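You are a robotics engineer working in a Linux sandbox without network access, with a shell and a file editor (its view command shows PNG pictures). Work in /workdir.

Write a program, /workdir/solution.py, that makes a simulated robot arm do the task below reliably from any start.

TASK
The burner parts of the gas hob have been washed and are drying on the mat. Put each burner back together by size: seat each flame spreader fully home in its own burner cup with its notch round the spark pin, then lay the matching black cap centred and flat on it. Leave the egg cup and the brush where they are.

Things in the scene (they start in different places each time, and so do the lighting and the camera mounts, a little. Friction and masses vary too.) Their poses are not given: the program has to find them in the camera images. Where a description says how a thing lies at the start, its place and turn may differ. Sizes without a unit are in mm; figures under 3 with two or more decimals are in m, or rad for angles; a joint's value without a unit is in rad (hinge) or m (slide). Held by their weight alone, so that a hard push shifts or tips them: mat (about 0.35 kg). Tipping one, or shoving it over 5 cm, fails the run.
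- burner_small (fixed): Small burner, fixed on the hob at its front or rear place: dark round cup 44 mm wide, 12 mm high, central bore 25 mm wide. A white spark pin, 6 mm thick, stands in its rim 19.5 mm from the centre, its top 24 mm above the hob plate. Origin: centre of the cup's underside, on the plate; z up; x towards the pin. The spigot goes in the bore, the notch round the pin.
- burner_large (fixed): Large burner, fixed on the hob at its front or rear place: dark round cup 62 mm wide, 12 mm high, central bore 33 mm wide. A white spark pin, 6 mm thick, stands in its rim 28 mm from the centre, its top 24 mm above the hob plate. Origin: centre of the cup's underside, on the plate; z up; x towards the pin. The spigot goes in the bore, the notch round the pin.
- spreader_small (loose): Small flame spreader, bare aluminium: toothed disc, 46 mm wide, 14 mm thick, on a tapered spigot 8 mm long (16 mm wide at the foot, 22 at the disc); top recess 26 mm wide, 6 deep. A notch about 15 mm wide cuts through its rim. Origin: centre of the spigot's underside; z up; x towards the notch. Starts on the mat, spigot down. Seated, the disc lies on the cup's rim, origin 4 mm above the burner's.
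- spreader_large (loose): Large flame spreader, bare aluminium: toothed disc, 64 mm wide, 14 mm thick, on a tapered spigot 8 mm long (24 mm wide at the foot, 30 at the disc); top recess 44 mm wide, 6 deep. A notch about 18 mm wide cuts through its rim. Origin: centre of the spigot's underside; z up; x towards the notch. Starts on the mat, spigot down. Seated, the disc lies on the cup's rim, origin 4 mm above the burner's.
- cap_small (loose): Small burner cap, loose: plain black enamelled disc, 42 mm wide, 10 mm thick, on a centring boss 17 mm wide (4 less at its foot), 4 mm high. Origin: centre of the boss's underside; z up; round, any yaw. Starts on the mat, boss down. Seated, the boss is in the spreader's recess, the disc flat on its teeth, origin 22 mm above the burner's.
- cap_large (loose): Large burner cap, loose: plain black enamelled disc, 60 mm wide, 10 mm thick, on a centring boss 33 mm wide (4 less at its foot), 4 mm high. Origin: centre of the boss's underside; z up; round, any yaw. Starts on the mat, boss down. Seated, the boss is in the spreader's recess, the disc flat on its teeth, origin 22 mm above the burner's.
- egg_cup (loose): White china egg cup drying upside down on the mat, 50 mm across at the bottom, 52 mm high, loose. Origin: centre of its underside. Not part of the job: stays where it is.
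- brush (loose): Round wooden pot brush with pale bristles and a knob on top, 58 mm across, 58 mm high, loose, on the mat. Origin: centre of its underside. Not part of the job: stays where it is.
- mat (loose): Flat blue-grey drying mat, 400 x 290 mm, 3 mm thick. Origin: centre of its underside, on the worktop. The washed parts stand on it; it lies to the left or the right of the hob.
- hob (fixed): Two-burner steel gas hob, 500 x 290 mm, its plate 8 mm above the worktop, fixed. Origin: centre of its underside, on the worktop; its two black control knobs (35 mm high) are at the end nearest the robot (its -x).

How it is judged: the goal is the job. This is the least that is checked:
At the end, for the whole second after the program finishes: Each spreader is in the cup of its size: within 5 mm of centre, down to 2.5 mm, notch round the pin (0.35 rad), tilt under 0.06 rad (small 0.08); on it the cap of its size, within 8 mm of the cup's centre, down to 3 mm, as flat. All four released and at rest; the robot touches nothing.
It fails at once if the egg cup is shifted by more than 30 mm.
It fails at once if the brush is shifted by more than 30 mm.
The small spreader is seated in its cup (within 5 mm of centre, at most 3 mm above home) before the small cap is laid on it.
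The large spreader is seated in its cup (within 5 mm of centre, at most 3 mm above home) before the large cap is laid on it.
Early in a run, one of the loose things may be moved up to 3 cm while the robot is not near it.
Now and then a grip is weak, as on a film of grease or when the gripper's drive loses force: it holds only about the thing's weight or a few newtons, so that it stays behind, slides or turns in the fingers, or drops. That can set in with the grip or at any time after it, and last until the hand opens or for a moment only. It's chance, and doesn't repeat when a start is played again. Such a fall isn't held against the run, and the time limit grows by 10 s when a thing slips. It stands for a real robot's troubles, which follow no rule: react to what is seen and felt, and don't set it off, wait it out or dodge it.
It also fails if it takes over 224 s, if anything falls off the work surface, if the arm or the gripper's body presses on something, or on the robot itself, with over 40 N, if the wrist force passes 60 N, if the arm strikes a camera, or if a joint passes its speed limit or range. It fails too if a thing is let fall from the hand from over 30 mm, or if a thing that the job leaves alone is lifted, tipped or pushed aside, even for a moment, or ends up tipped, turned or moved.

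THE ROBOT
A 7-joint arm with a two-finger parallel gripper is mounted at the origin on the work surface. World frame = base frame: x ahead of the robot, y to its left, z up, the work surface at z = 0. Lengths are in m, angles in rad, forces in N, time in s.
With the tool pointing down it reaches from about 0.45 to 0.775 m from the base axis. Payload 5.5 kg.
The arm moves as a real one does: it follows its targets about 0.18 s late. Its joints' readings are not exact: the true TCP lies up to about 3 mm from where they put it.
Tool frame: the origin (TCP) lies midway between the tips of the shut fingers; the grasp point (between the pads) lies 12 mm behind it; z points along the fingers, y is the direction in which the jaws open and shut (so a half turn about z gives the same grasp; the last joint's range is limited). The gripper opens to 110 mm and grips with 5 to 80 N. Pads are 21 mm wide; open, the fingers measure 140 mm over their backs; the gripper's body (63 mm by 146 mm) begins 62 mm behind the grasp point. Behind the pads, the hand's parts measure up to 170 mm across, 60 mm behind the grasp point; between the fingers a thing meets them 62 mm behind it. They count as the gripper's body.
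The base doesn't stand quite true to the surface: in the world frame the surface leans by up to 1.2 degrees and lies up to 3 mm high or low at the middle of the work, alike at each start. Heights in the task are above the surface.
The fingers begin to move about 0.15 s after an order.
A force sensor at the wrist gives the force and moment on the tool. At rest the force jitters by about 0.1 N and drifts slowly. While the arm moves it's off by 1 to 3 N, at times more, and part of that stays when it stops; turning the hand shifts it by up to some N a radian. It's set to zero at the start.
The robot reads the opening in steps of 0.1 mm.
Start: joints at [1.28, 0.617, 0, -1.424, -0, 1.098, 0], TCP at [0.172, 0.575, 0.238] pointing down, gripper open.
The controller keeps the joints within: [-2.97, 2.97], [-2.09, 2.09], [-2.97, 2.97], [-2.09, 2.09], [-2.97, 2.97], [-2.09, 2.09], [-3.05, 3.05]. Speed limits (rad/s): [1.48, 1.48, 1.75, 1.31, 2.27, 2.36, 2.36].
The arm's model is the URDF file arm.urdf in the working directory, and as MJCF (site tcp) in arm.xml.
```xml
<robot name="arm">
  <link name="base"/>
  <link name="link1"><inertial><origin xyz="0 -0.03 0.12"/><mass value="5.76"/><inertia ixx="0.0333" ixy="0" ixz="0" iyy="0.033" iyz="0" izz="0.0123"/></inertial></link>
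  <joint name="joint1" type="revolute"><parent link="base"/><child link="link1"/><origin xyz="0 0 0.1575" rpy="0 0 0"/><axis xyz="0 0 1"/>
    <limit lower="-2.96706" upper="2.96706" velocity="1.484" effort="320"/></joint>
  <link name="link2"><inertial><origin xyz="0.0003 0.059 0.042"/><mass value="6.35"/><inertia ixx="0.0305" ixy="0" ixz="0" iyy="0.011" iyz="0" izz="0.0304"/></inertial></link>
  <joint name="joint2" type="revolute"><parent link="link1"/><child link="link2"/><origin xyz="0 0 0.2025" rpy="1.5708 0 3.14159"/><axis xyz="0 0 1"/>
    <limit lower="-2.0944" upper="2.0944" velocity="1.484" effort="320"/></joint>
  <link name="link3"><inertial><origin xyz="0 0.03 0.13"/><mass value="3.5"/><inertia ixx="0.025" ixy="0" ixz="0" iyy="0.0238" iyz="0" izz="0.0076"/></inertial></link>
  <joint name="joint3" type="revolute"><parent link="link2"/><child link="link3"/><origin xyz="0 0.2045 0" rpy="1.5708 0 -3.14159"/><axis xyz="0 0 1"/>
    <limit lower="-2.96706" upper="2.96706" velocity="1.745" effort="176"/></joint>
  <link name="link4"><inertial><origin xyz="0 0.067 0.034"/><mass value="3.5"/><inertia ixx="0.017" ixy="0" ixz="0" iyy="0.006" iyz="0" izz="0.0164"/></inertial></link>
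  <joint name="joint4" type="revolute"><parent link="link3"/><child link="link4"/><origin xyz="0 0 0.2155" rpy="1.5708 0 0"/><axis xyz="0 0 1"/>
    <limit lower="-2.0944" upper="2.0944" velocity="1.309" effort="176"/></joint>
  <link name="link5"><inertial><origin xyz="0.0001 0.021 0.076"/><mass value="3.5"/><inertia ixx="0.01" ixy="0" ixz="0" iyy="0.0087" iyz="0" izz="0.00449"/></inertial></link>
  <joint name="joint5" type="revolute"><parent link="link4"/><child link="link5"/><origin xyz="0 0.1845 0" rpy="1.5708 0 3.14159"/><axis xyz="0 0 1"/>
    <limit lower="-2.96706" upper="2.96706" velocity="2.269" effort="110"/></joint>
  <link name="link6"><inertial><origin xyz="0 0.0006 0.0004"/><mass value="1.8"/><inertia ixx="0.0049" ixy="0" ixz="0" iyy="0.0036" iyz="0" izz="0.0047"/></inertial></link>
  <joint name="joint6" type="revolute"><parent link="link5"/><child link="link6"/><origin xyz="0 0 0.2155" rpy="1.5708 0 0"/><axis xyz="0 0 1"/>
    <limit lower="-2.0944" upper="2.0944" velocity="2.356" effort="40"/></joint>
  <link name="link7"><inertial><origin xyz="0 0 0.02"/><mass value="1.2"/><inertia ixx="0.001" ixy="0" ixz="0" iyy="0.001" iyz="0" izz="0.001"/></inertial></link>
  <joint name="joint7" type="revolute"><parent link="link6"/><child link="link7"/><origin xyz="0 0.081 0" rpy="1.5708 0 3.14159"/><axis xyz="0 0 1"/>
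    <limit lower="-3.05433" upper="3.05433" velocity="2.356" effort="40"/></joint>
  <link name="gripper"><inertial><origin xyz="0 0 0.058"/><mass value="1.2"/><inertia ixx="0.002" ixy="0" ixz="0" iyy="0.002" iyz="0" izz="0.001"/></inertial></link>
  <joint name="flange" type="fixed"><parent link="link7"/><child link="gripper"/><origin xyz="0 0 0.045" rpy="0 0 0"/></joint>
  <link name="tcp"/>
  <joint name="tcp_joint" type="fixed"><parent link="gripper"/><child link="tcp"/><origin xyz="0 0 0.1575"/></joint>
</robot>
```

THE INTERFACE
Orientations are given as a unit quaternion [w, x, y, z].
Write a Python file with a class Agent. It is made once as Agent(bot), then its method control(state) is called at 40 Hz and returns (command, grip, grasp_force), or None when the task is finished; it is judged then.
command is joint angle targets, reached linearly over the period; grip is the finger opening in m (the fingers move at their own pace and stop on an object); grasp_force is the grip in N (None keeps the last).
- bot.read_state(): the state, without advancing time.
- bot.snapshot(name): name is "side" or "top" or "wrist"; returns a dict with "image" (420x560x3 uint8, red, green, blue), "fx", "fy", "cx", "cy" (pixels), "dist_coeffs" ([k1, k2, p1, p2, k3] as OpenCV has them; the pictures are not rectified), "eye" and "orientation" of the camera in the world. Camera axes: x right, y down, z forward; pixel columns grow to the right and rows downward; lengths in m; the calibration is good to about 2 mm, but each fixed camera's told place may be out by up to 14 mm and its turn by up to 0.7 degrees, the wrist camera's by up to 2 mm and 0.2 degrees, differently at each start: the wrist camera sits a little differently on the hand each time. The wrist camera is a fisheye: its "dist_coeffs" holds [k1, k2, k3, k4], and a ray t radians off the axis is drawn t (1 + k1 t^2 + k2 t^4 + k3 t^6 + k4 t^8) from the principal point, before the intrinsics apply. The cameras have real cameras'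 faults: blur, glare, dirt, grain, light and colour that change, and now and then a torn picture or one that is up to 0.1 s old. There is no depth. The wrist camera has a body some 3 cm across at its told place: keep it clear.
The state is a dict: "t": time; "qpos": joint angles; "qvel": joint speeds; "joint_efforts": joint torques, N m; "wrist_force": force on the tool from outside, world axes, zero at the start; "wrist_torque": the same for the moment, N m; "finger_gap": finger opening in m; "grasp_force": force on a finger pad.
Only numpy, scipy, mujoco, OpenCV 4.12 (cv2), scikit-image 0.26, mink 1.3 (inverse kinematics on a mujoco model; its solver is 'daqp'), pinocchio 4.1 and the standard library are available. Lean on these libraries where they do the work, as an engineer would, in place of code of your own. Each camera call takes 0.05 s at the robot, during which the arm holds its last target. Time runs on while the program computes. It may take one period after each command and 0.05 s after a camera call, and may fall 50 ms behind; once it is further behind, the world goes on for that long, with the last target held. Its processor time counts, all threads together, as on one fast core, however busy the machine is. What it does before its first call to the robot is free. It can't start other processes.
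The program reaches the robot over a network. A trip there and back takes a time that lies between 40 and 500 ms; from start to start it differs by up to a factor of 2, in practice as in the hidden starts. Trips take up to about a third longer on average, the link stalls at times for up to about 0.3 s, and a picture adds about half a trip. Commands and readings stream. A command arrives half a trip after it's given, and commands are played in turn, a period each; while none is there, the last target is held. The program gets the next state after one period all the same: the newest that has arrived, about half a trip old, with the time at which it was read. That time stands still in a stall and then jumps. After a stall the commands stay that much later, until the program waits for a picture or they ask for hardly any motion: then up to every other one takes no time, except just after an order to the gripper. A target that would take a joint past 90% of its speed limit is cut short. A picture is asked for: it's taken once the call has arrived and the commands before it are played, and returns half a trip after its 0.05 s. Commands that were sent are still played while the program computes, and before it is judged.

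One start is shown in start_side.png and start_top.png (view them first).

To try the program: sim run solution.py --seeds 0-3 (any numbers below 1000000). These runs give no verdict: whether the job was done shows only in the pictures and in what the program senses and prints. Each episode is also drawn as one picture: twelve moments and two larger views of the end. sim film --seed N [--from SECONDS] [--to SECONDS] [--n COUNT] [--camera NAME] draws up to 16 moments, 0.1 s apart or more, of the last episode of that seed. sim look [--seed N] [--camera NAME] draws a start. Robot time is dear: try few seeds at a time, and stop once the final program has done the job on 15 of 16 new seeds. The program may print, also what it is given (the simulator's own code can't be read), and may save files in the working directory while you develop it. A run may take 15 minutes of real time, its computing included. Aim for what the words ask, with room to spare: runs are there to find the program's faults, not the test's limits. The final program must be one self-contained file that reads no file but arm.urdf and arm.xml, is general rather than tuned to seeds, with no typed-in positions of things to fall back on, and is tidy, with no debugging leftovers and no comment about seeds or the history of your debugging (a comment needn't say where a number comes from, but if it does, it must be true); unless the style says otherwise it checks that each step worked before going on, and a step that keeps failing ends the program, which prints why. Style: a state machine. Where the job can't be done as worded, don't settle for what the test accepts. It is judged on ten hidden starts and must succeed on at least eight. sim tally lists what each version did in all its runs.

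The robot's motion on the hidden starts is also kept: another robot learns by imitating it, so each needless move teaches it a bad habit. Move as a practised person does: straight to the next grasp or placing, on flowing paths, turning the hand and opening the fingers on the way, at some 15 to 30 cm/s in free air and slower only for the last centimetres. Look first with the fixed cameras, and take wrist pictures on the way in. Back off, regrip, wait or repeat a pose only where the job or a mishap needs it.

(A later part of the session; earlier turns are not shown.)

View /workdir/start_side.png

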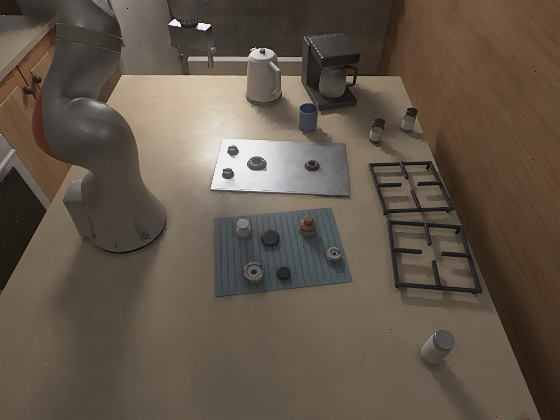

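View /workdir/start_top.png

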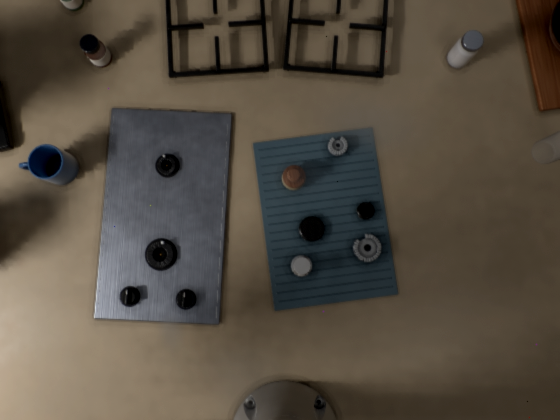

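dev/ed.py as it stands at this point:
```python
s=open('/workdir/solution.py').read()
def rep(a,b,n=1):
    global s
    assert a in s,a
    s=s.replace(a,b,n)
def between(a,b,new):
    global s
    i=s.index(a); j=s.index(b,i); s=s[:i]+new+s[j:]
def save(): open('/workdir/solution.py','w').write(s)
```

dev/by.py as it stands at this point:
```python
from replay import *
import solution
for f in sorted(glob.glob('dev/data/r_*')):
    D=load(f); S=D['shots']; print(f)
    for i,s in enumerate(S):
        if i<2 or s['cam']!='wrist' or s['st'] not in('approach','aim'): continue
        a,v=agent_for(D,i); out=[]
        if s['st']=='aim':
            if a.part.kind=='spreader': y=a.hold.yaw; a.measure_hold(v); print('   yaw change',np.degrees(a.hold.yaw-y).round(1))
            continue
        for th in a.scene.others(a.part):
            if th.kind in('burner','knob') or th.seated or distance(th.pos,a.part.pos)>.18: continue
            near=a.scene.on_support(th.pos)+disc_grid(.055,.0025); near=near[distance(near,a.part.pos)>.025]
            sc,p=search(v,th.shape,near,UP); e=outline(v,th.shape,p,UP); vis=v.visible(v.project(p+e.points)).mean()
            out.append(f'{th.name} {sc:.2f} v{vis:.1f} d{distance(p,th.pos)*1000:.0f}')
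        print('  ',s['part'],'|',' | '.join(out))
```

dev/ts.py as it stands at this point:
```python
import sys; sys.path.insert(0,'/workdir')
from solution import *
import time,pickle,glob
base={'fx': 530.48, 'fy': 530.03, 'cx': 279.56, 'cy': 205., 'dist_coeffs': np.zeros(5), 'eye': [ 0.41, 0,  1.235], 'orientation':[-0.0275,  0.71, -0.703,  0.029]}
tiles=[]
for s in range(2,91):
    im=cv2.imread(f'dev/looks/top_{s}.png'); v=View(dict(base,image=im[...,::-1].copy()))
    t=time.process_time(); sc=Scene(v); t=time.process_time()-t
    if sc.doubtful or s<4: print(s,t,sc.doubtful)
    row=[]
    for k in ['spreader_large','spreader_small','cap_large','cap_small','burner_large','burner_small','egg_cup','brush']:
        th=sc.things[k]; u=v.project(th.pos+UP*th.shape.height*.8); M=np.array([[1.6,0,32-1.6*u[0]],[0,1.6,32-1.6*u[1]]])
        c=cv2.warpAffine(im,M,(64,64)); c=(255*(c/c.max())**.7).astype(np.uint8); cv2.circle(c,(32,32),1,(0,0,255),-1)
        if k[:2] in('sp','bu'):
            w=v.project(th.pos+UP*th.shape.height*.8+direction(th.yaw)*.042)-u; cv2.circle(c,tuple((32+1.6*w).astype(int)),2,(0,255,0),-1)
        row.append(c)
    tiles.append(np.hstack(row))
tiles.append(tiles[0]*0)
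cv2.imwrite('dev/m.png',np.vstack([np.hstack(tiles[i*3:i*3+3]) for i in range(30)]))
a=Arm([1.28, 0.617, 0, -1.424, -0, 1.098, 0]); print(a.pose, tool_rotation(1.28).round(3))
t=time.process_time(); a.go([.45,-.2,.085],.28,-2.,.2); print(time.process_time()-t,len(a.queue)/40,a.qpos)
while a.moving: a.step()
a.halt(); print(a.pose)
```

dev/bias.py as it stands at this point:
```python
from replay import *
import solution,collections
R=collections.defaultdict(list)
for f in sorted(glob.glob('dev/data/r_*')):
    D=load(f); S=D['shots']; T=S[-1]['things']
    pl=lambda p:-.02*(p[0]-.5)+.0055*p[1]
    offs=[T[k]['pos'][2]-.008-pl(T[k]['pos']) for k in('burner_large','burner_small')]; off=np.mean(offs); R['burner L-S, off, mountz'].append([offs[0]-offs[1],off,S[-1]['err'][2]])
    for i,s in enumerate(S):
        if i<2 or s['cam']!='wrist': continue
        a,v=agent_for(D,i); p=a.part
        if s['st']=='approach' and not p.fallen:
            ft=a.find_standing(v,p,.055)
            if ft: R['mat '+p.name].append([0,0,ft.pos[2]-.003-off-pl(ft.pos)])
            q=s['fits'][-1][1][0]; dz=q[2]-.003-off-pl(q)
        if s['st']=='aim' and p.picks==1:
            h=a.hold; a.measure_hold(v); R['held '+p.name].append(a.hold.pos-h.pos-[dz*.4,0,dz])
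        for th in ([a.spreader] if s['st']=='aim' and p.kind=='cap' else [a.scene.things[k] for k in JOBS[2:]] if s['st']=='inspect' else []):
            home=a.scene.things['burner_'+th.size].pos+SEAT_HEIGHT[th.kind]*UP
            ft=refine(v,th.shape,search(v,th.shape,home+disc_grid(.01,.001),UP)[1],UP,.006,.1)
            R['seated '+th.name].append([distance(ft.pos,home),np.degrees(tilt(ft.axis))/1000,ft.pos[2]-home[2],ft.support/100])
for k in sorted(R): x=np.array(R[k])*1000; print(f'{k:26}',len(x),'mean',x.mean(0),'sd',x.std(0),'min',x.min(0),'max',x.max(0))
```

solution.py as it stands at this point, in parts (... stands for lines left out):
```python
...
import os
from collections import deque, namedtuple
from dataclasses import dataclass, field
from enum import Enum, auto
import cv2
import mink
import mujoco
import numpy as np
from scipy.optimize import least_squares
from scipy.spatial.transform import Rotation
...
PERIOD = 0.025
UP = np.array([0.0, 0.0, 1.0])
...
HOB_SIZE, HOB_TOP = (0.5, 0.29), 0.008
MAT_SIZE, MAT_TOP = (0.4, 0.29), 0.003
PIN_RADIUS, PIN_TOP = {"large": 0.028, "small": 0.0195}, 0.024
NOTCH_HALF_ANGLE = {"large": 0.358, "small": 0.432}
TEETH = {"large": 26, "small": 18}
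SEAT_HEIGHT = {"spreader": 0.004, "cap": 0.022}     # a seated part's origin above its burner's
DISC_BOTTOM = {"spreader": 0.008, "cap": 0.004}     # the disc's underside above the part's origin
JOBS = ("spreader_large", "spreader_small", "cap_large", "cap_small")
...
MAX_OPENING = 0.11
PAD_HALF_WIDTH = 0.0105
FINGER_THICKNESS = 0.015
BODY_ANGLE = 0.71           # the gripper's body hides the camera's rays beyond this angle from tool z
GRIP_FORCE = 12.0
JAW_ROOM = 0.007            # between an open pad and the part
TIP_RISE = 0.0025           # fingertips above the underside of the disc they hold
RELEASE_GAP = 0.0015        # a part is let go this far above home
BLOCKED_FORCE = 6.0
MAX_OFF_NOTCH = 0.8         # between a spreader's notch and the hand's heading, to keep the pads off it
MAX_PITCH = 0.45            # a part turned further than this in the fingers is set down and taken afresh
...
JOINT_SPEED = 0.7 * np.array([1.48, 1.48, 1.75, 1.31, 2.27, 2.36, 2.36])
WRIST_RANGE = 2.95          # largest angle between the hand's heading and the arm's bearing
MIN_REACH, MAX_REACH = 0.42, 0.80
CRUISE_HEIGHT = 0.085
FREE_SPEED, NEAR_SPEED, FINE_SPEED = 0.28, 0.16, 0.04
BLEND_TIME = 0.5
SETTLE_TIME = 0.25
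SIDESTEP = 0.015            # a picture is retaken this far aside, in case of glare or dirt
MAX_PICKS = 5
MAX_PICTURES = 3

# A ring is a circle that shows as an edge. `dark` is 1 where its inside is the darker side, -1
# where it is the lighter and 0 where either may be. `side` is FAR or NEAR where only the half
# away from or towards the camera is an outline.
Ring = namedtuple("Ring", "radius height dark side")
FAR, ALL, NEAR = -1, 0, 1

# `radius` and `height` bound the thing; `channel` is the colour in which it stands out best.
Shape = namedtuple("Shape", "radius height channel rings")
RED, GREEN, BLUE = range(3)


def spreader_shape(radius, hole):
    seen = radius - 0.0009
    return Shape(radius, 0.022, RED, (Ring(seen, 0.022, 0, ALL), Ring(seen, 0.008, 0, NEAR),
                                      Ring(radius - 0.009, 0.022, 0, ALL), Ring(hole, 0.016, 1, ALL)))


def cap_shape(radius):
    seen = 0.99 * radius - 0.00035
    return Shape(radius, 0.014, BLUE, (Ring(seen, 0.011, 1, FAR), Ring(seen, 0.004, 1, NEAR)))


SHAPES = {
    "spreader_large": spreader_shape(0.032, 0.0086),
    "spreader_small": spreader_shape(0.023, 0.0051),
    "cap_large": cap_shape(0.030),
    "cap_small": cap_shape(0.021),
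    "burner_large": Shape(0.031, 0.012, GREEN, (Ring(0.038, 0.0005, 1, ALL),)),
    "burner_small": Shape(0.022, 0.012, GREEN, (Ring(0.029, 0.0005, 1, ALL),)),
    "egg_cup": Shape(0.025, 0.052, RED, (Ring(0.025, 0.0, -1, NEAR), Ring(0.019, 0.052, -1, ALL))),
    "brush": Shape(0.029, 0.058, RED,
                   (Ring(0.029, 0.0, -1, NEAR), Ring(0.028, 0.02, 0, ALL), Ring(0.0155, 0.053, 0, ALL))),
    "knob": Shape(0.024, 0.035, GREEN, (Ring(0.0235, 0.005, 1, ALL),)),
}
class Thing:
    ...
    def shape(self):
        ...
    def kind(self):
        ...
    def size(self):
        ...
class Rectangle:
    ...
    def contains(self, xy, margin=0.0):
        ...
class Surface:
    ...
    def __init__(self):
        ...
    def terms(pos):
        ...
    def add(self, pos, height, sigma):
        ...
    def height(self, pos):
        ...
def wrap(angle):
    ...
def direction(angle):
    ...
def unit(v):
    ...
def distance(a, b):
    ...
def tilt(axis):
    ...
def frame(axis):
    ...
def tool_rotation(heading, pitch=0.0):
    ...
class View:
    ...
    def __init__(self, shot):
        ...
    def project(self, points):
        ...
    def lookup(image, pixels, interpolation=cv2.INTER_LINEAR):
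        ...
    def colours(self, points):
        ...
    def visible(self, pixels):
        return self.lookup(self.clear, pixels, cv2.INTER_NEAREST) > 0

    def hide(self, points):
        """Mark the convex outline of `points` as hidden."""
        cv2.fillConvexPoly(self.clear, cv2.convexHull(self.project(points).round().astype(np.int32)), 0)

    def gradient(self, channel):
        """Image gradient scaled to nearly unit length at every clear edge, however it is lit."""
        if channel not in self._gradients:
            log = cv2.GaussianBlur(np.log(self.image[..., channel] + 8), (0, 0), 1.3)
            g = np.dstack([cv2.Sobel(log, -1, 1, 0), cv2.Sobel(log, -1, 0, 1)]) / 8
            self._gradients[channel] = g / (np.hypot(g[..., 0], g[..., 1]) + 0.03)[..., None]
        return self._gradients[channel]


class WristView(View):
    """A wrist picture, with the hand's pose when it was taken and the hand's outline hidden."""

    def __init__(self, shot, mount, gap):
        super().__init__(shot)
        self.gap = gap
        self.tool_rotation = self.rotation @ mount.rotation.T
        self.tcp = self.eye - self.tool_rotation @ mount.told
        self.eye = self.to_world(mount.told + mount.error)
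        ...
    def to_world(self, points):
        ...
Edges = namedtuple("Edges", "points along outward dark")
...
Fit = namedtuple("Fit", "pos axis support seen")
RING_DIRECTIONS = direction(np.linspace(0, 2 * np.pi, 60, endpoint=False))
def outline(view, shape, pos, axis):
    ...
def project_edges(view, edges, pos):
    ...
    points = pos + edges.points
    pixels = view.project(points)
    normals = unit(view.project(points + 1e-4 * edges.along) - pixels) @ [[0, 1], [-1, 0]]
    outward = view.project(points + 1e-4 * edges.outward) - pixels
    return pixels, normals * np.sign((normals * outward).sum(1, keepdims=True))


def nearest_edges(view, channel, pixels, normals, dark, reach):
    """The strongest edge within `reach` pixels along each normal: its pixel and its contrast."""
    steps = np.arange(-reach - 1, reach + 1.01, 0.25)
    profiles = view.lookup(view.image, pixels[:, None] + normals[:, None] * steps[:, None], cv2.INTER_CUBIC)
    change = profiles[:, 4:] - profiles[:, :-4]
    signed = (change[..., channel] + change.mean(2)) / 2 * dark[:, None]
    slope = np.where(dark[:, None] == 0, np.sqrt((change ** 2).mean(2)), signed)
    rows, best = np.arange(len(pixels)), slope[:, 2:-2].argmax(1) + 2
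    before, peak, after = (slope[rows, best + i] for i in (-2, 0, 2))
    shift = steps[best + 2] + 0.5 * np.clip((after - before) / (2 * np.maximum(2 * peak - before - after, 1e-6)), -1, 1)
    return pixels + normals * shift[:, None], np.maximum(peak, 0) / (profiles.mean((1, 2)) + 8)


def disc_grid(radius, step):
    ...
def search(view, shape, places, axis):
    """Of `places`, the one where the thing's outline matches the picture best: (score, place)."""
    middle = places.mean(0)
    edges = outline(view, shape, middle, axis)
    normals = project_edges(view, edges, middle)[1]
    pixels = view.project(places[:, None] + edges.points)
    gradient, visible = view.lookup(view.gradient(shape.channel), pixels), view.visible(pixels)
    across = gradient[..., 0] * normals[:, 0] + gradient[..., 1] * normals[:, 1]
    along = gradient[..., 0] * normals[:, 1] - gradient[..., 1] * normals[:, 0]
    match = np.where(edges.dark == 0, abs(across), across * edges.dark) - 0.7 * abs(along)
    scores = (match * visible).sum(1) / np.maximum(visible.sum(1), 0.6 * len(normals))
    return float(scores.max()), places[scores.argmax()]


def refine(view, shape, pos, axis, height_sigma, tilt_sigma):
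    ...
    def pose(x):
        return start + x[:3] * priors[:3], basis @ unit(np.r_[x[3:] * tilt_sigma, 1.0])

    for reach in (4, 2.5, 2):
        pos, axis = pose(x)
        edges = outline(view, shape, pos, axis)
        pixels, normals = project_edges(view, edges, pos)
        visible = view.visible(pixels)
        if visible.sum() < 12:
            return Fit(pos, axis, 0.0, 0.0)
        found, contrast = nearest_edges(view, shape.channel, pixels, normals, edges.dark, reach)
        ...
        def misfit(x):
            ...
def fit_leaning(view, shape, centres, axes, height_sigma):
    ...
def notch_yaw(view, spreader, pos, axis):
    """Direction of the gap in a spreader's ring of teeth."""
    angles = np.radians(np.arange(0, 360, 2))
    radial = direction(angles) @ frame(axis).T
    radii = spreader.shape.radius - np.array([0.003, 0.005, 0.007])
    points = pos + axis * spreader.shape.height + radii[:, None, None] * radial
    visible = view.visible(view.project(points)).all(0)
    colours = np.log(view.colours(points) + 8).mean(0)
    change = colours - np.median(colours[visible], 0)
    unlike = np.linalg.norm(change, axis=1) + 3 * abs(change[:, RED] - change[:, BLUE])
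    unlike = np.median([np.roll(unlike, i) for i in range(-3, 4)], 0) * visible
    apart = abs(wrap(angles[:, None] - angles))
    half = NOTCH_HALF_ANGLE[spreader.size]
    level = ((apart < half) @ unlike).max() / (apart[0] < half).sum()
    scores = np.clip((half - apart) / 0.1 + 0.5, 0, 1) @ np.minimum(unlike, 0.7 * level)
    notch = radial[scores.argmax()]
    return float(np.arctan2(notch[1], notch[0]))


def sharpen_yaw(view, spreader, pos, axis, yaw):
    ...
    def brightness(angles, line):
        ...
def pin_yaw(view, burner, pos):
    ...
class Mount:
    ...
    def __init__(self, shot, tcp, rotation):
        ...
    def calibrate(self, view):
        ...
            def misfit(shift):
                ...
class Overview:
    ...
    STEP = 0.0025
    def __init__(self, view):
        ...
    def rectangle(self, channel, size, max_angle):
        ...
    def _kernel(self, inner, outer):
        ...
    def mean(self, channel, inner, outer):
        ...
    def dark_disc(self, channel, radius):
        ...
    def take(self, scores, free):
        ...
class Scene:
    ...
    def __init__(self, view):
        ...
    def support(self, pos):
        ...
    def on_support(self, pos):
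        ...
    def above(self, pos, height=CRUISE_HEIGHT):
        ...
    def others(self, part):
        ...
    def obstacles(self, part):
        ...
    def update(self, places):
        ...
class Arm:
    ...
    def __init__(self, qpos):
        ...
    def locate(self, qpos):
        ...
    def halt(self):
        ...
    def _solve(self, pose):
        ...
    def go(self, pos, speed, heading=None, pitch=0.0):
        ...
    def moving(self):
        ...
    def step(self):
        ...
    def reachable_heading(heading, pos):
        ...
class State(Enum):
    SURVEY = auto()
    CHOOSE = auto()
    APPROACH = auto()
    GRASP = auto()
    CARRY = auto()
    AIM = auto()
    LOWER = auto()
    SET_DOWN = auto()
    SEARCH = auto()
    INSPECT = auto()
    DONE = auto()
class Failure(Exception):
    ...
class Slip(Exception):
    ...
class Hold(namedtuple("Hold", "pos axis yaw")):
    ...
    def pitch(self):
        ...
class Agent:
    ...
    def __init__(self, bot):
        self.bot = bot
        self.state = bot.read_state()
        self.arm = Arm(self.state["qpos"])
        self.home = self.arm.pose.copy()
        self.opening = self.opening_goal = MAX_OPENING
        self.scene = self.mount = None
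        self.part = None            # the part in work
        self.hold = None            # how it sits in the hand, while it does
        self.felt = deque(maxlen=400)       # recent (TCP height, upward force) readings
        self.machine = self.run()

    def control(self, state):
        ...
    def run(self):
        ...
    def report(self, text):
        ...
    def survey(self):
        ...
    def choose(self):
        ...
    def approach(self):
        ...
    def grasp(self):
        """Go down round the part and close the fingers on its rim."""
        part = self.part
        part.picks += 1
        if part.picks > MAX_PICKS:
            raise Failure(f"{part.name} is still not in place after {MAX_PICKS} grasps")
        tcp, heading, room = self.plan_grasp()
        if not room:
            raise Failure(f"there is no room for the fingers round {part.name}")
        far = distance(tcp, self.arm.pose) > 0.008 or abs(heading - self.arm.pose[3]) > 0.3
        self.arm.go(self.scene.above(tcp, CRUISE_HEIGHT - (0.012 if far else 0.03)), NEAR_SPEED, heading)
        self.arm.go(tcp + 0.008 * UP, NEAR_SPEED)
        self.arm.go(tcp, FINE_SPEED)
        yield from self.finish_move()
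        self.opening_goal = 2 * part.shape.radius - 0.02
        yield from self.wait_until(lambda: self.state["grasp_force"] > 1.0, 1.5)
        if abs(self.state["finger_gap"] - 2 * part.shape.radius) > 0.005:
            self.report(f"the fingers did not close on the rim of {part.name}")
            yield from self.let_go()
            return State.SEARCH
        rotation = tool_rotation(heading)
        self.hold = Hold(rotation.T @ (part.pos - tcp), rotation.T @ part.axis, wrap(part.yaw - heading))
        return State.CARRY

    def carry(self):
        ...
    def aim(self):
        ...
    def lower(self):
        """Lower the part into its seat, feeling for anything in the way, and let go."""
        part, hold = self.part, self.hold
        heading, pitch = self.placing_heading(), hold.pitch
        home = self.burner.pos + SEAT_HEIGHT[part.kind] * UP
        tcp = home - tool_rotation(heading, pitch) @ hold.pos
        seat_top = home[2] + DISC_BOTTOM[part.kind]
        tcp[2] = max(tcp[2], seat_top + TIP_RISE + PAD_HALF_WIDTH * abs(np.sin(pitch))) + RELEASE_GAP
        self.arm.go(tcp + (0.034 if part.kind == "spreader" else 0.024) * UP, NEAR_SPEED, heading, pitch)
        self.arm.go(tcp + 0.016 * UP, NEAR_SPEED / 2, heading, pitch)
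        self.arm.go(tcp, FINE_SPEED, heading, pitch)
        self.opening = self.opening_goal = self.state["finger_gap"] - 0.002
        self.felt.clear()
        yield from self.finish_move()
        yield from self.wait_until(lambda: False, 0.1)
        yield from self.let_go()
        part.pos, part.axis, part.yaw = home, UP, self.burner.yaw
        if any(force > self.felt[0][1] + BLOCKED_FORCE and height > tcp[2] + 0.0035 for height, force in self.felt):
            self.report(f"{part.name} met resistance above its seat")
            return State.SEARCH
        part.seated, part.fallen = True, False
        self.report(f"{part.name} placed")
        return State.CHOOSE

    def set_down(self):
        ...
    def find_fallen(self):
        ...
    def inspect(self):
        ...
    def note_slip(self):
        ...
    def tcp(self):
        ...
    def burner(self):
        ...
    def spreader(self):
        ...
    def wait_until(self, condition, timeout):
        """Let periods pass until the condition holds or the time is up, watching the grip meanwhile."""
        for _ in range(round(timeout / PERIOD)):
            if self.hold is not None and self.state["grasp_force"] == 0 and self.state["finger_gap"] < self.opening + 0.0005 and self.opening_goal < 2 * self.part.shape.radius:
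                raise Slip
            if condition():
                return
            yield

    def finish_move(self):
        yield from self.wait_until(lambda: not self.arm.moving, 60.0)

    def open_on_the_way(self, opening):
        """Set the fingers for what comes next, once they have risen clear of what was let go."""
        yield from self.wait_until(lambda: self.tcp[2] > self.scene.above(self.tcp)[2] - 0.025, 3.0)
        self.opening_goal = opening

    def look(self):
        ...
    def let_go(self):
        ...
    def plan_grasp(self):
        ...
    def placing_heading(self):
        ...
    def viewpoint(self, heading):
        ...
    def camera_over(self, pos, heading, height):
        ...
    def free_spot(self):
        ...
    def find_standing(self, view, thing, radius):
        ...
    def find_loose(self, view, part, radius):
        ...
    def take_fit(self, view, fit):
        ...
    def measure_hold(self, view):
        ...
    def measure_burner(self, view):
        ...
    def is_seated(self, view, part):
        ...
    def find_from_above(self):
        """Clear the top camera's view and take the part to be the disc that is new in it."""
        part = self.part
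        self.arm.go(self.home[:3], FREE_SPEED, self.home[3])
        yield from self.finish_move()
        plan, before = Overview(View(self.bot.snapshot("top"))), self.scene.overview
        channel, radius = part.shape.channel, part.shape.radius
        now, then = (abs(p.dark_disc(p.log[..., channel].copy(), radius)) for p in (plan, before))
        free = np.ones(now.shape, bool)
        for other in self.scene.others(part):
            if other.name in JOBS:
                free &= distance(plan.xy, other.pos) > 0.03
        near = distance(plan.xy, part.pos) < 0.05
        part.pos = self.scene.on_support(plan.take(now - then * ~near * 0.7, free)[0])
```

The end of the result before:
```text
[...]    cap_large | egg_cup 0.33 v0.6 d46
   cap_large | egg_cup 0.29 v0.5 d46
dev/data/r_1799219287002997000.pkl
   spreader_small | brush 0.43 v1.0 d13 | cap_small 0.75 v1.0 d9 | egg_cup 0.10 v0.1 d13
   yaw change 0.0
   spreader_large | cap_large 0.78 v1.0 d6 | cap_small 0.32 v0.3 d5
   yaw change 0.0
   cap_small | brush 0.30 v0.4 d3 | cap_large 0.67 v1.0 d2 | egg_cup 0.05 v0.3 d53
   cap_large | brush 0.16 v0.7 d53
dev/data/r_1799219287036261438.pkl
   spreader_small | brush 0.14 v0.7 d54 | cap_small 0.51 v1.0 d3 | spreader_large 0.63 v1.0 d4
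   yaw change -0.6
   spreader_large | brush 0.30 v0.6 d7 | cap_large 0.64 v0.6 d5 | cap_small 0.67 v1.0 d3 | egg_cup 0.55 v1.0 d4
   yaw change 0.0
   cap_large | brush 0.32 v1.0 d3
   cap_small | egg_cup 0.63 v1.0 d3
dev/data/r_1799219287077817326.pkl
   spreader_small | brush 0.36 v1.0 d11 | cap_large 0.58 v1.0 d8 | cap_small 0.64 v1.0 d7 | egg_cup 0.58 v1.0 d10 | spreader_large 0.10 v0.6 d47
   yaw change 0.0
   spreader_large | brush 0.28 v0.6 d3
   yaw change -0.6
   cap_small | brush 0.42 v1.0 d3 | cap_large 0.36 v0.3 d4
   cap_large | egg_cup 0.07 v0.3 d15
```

```bash
cd /workdir; cat > dev/e2.py <<'E'
from ed import *
rep('''def cap_shape(radius):
    seen = 0.99 * radius - 0.00035
''','''def cap_shape(radius, seen):
''')
rep("cap_shape(0.030)","cap_shape(0.030, 0.02935)"); rep("cap_shape(0.021)","cap_shape(0.021, 0.02028)")
rep('''def spreader_shape(radius, hole):
    seen = radius - 0.0009
''','''def spreader_shape(radius, seen, hole):
''')
rep("Ring(radius - 0.009, 0.022","Ring(seen - 0.0081, 0.022")
rep("spreader_shape(0.032, 0.0086)","spreader_shape(0.032, 0.0311, 0.0086)"); rep("spreader_shape(0.023, 0.0051)","spreader_shape(0.023, 0.0220, 0.0051)")
rep("`channel` is the colour in which it stands out best.","`colour` is the mix of red, green and blue in which it stands out.")
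rep('"radius height channel rings"','"radius height colour rings"')
rep("RED, GREEN, BLUE = range(3)","RED, GREEN, BLUE, WARM = (1, 0, 0), (0, 1, 0), (0, 0, 1), (1.5, 0, -1.2)")
between('    "egg_cup": Shape','    "knob"','''    "egg_cup": Shape(0.025, 0.052, WARM, (Ring(0.025, 0.0, -1, NEAR), Ring(0.019, 0.052, -1, FAR))),
    "brush": Shape(0.029, 0.058, WARM, (Ring(0.029, 0.0, -1, NEAR), Ring(0.028, 0.02, -1, ALL))),
''')
between("    def gradient(self","\n\nclass WristView",'''    def gradient(self, colour):
        """Image gradient scaled to nearly unit length at every clear edge, however it is lit."""
        if colour not in self._gradients:
            log = cv2.GaussianBlur(np.log(self.image + 8) @ np.float32(colour), (0, 0), 1.3)
            g = np.dstack([cv2.Sobel(log, -1, 1, 0), cv2.Sobel(log, -1, 0, 1)]) / 8
            self._gradients[colour] = g / (np.hypot(g[..., 0], g[..., 1]) + 0.03)[..., None]
        return self._gradients[colour]
''')
rep("def nearest_edges(view, channel,","def nearest_edges(view, colour,"); rep("change[..., channel] + change","change @ np.array(colour) + change")
rep("view.gradient(shape.channel)","view.gradient(shape.colour)"); rep("view, shape.channel, pixels","view, shape.colour, pixels")
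rep("abs(change[:, RED] - change[:, BLUE])","abs(change[:, 0] - change[:, 2])")
rep('''        channel, radius = part.shape.channel, part.shape.radius
        now, then = (abs(p.dark_disc(p.log[..., channel].copy(), radius)) for p in (plan, before))''','''        now, then = (abs(p.dark_disc(p.log @ np.float32(part.shape.colour), part.shape.radius)) for p in (plan, before))''')
rep('''self.hold is not None and self.state["grasp_force"] == 0 and self.state["finger_gap"] < self.opening + 0.0005 and self.opening_goal < 2 * self.part.shape.radius:''','''self.hold is not None and self.state["finger_gap"] < self.empty_gap:''')
rep('''        self.opening = self.opening_goal = self.state["finger_gap"] - 0.002
''','''        self.squeeze(self.state["finger_gap"] - 0.002)
''')
rep('''        self.opening_goal = 2 * part.shape.radius - 0.02
''','''        self.squeeze(2 * part.shape.radius - 0.01)
''')
rep('''    def open_on_the_way''','''    def squeeze(self, opening):
        """Order an opening narrower than the part. The fingers reach it only if the part is gone."""
        self.opening_goal, self.empty_gap = opening, opening + 0.001

    def open_on_the_way''')
rep('''        self.scene = self.mount = None
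''','''        self.empty_gap = 0.0
        self.scene = self.mount = None
''')
save()
E
python dev/e2.py; python dev/by.py | grep -v yaw; python dev/ts.py | head; python dev/bias.py | grep -v seated
```

```text
dev/data/r_1799219286991397991.pkl
   spreader_small | brush 0.48 v0.8 d8 | cap_small 0.74 v1.0 d10
   spreader_large | cap_large 0.54 v0.4 d10 | cap_small 0.36 v0.4 d8 | egg_cup 0.63 v1.0 d2
   cap_small | brush 0.42 v0.5 d8 | cap_large 0.52 v1.0 d15 | egg_cup 0.63 v1.0 d0
   cap_large | egg_cup 0.28 v0.4 d2
   cap_large | egg_cup 0.23 v0.3 d21
dev/data/r_1799219287002997000.pkl
   spreader_small | brush 0.59 v1.0 d15 | cap_small 0.75 v1.0 d9 | egg_cup 0.14 v0.1 d13
   spreader_large | cap_large 0.78 v1.0 d6 | cap_small 0.33 v0.3 d5
   cap_small | brush 0.56 v0.5 d3 | cap_large 0.67 v1.0 d2 | egg_cup 0.06 v0.4 d53
   cap_large | brush 0.32 v0.2 d0
dev/data/r_1799219287036261438.pkl
   spreader_small | brush 0.20 v0.2 d4 | cap_small 0.49 v1.0 d3 | spreader_large 0.63 v1.0 d4
   spreader_large | brush 0.47 v0.6 d2 | cap_large 0.64 v0.6 d5 | cap_small 0.65 v1.0 d3 | egg_cup 0.70 v1.0 d4
   cap_large | brush 0.51 v1.0 d6
   cap_small | egg_cup 0.74 v1.0 d3
dev/data/r_1799219287077817326.pkl
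   spreader_small | brush 0.46 v1.0 d9 | cap_large 0.58 v1.0 d8 | cap_small 0.64 v1.0 d7 | egg_cup 0.68 v1.0 d10 | spreader_large 0.10 v0.6 d47
   spreader_large | brush 0.37 v0.6 d3
   cap_small | brush 0.68 v1.0 d5 | cap_large 0.36 v0.3 d4
   cap_large | egg_cup 0.10 v1.0 d55
2 0.28720937 []
3 0.2547625 []
[ 0.17212497  0.57512777  0.23783153  1.27999964 -0.00259   ] [[-0.287 -0.958  0.   ]
 [-0.958  0.287  0.   ]
 [-0.     0.    -1.   ]]
0.006566709999997755 3.05 [-5.32238416e-01  6.74227010e-01  1.56139099e-09 -1.84606822e+00
  3.24677851e-01  6.68063083e-01  1.20735162e+00]
[ 0.44999994 -0.19999996  0.08500001 -1.99999996  0.19999996]
burner L-S, off, mountz    4 mean [-0.1  1.4 -1.2] sd [0.1 0.4 0.9] min [-0.3  0.8 -2.3] max [0.  2.  0.1]
held cap_large             3 mean [-0.7 -0.  -0.8] sd [0.3 0.1 0.5] min [-1.  -0.1 -1.3] max [-0.2  0.  -0.1]
held cap_small             4 mean [-0.8  0.  -1. ] sd [0.3 0.1 0.3] min [-1.2 -0.  -1.4] max [-0.4  0.2 -0.6]
held spreader_large        4 mean [-0.  -0.   0.1] sd [0.5 0.  0.5] min [-0.6 -0.1 -0.5] max [0.7 0.  1. ]
held spreader_small        4 mean [ 0.4 -0.1  0.5] sd [0.4 0.  0.5] min [-0.3 -0.1 -0.3] max [ 0.8 -0.   1.2]
mat cap_large              4 mean [0.  0.  0.6] sd [0.  0.  0.5] min [ 0.   0.  -0.2] max [0.  0.  1.3]
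mat cap_small              4 mean [ 0.   0.  -0.4] sd [0.  0.  0.1] min [ 0.   0.  -0.5] max [ 0.   0.  -0.3]
mat spreader_large         4 mean [ 0.   0.  -0.2] sd [0.  0.  0.4] min [ 0.   0.  -0.8] max [0.  0.  0.3]
mat spreader_small         4 mean [ 0.   0.  -0.3] sd [0.  0.  0.4] min [ 0.   0.  -0.7] max [0.  0.  0.3]
```

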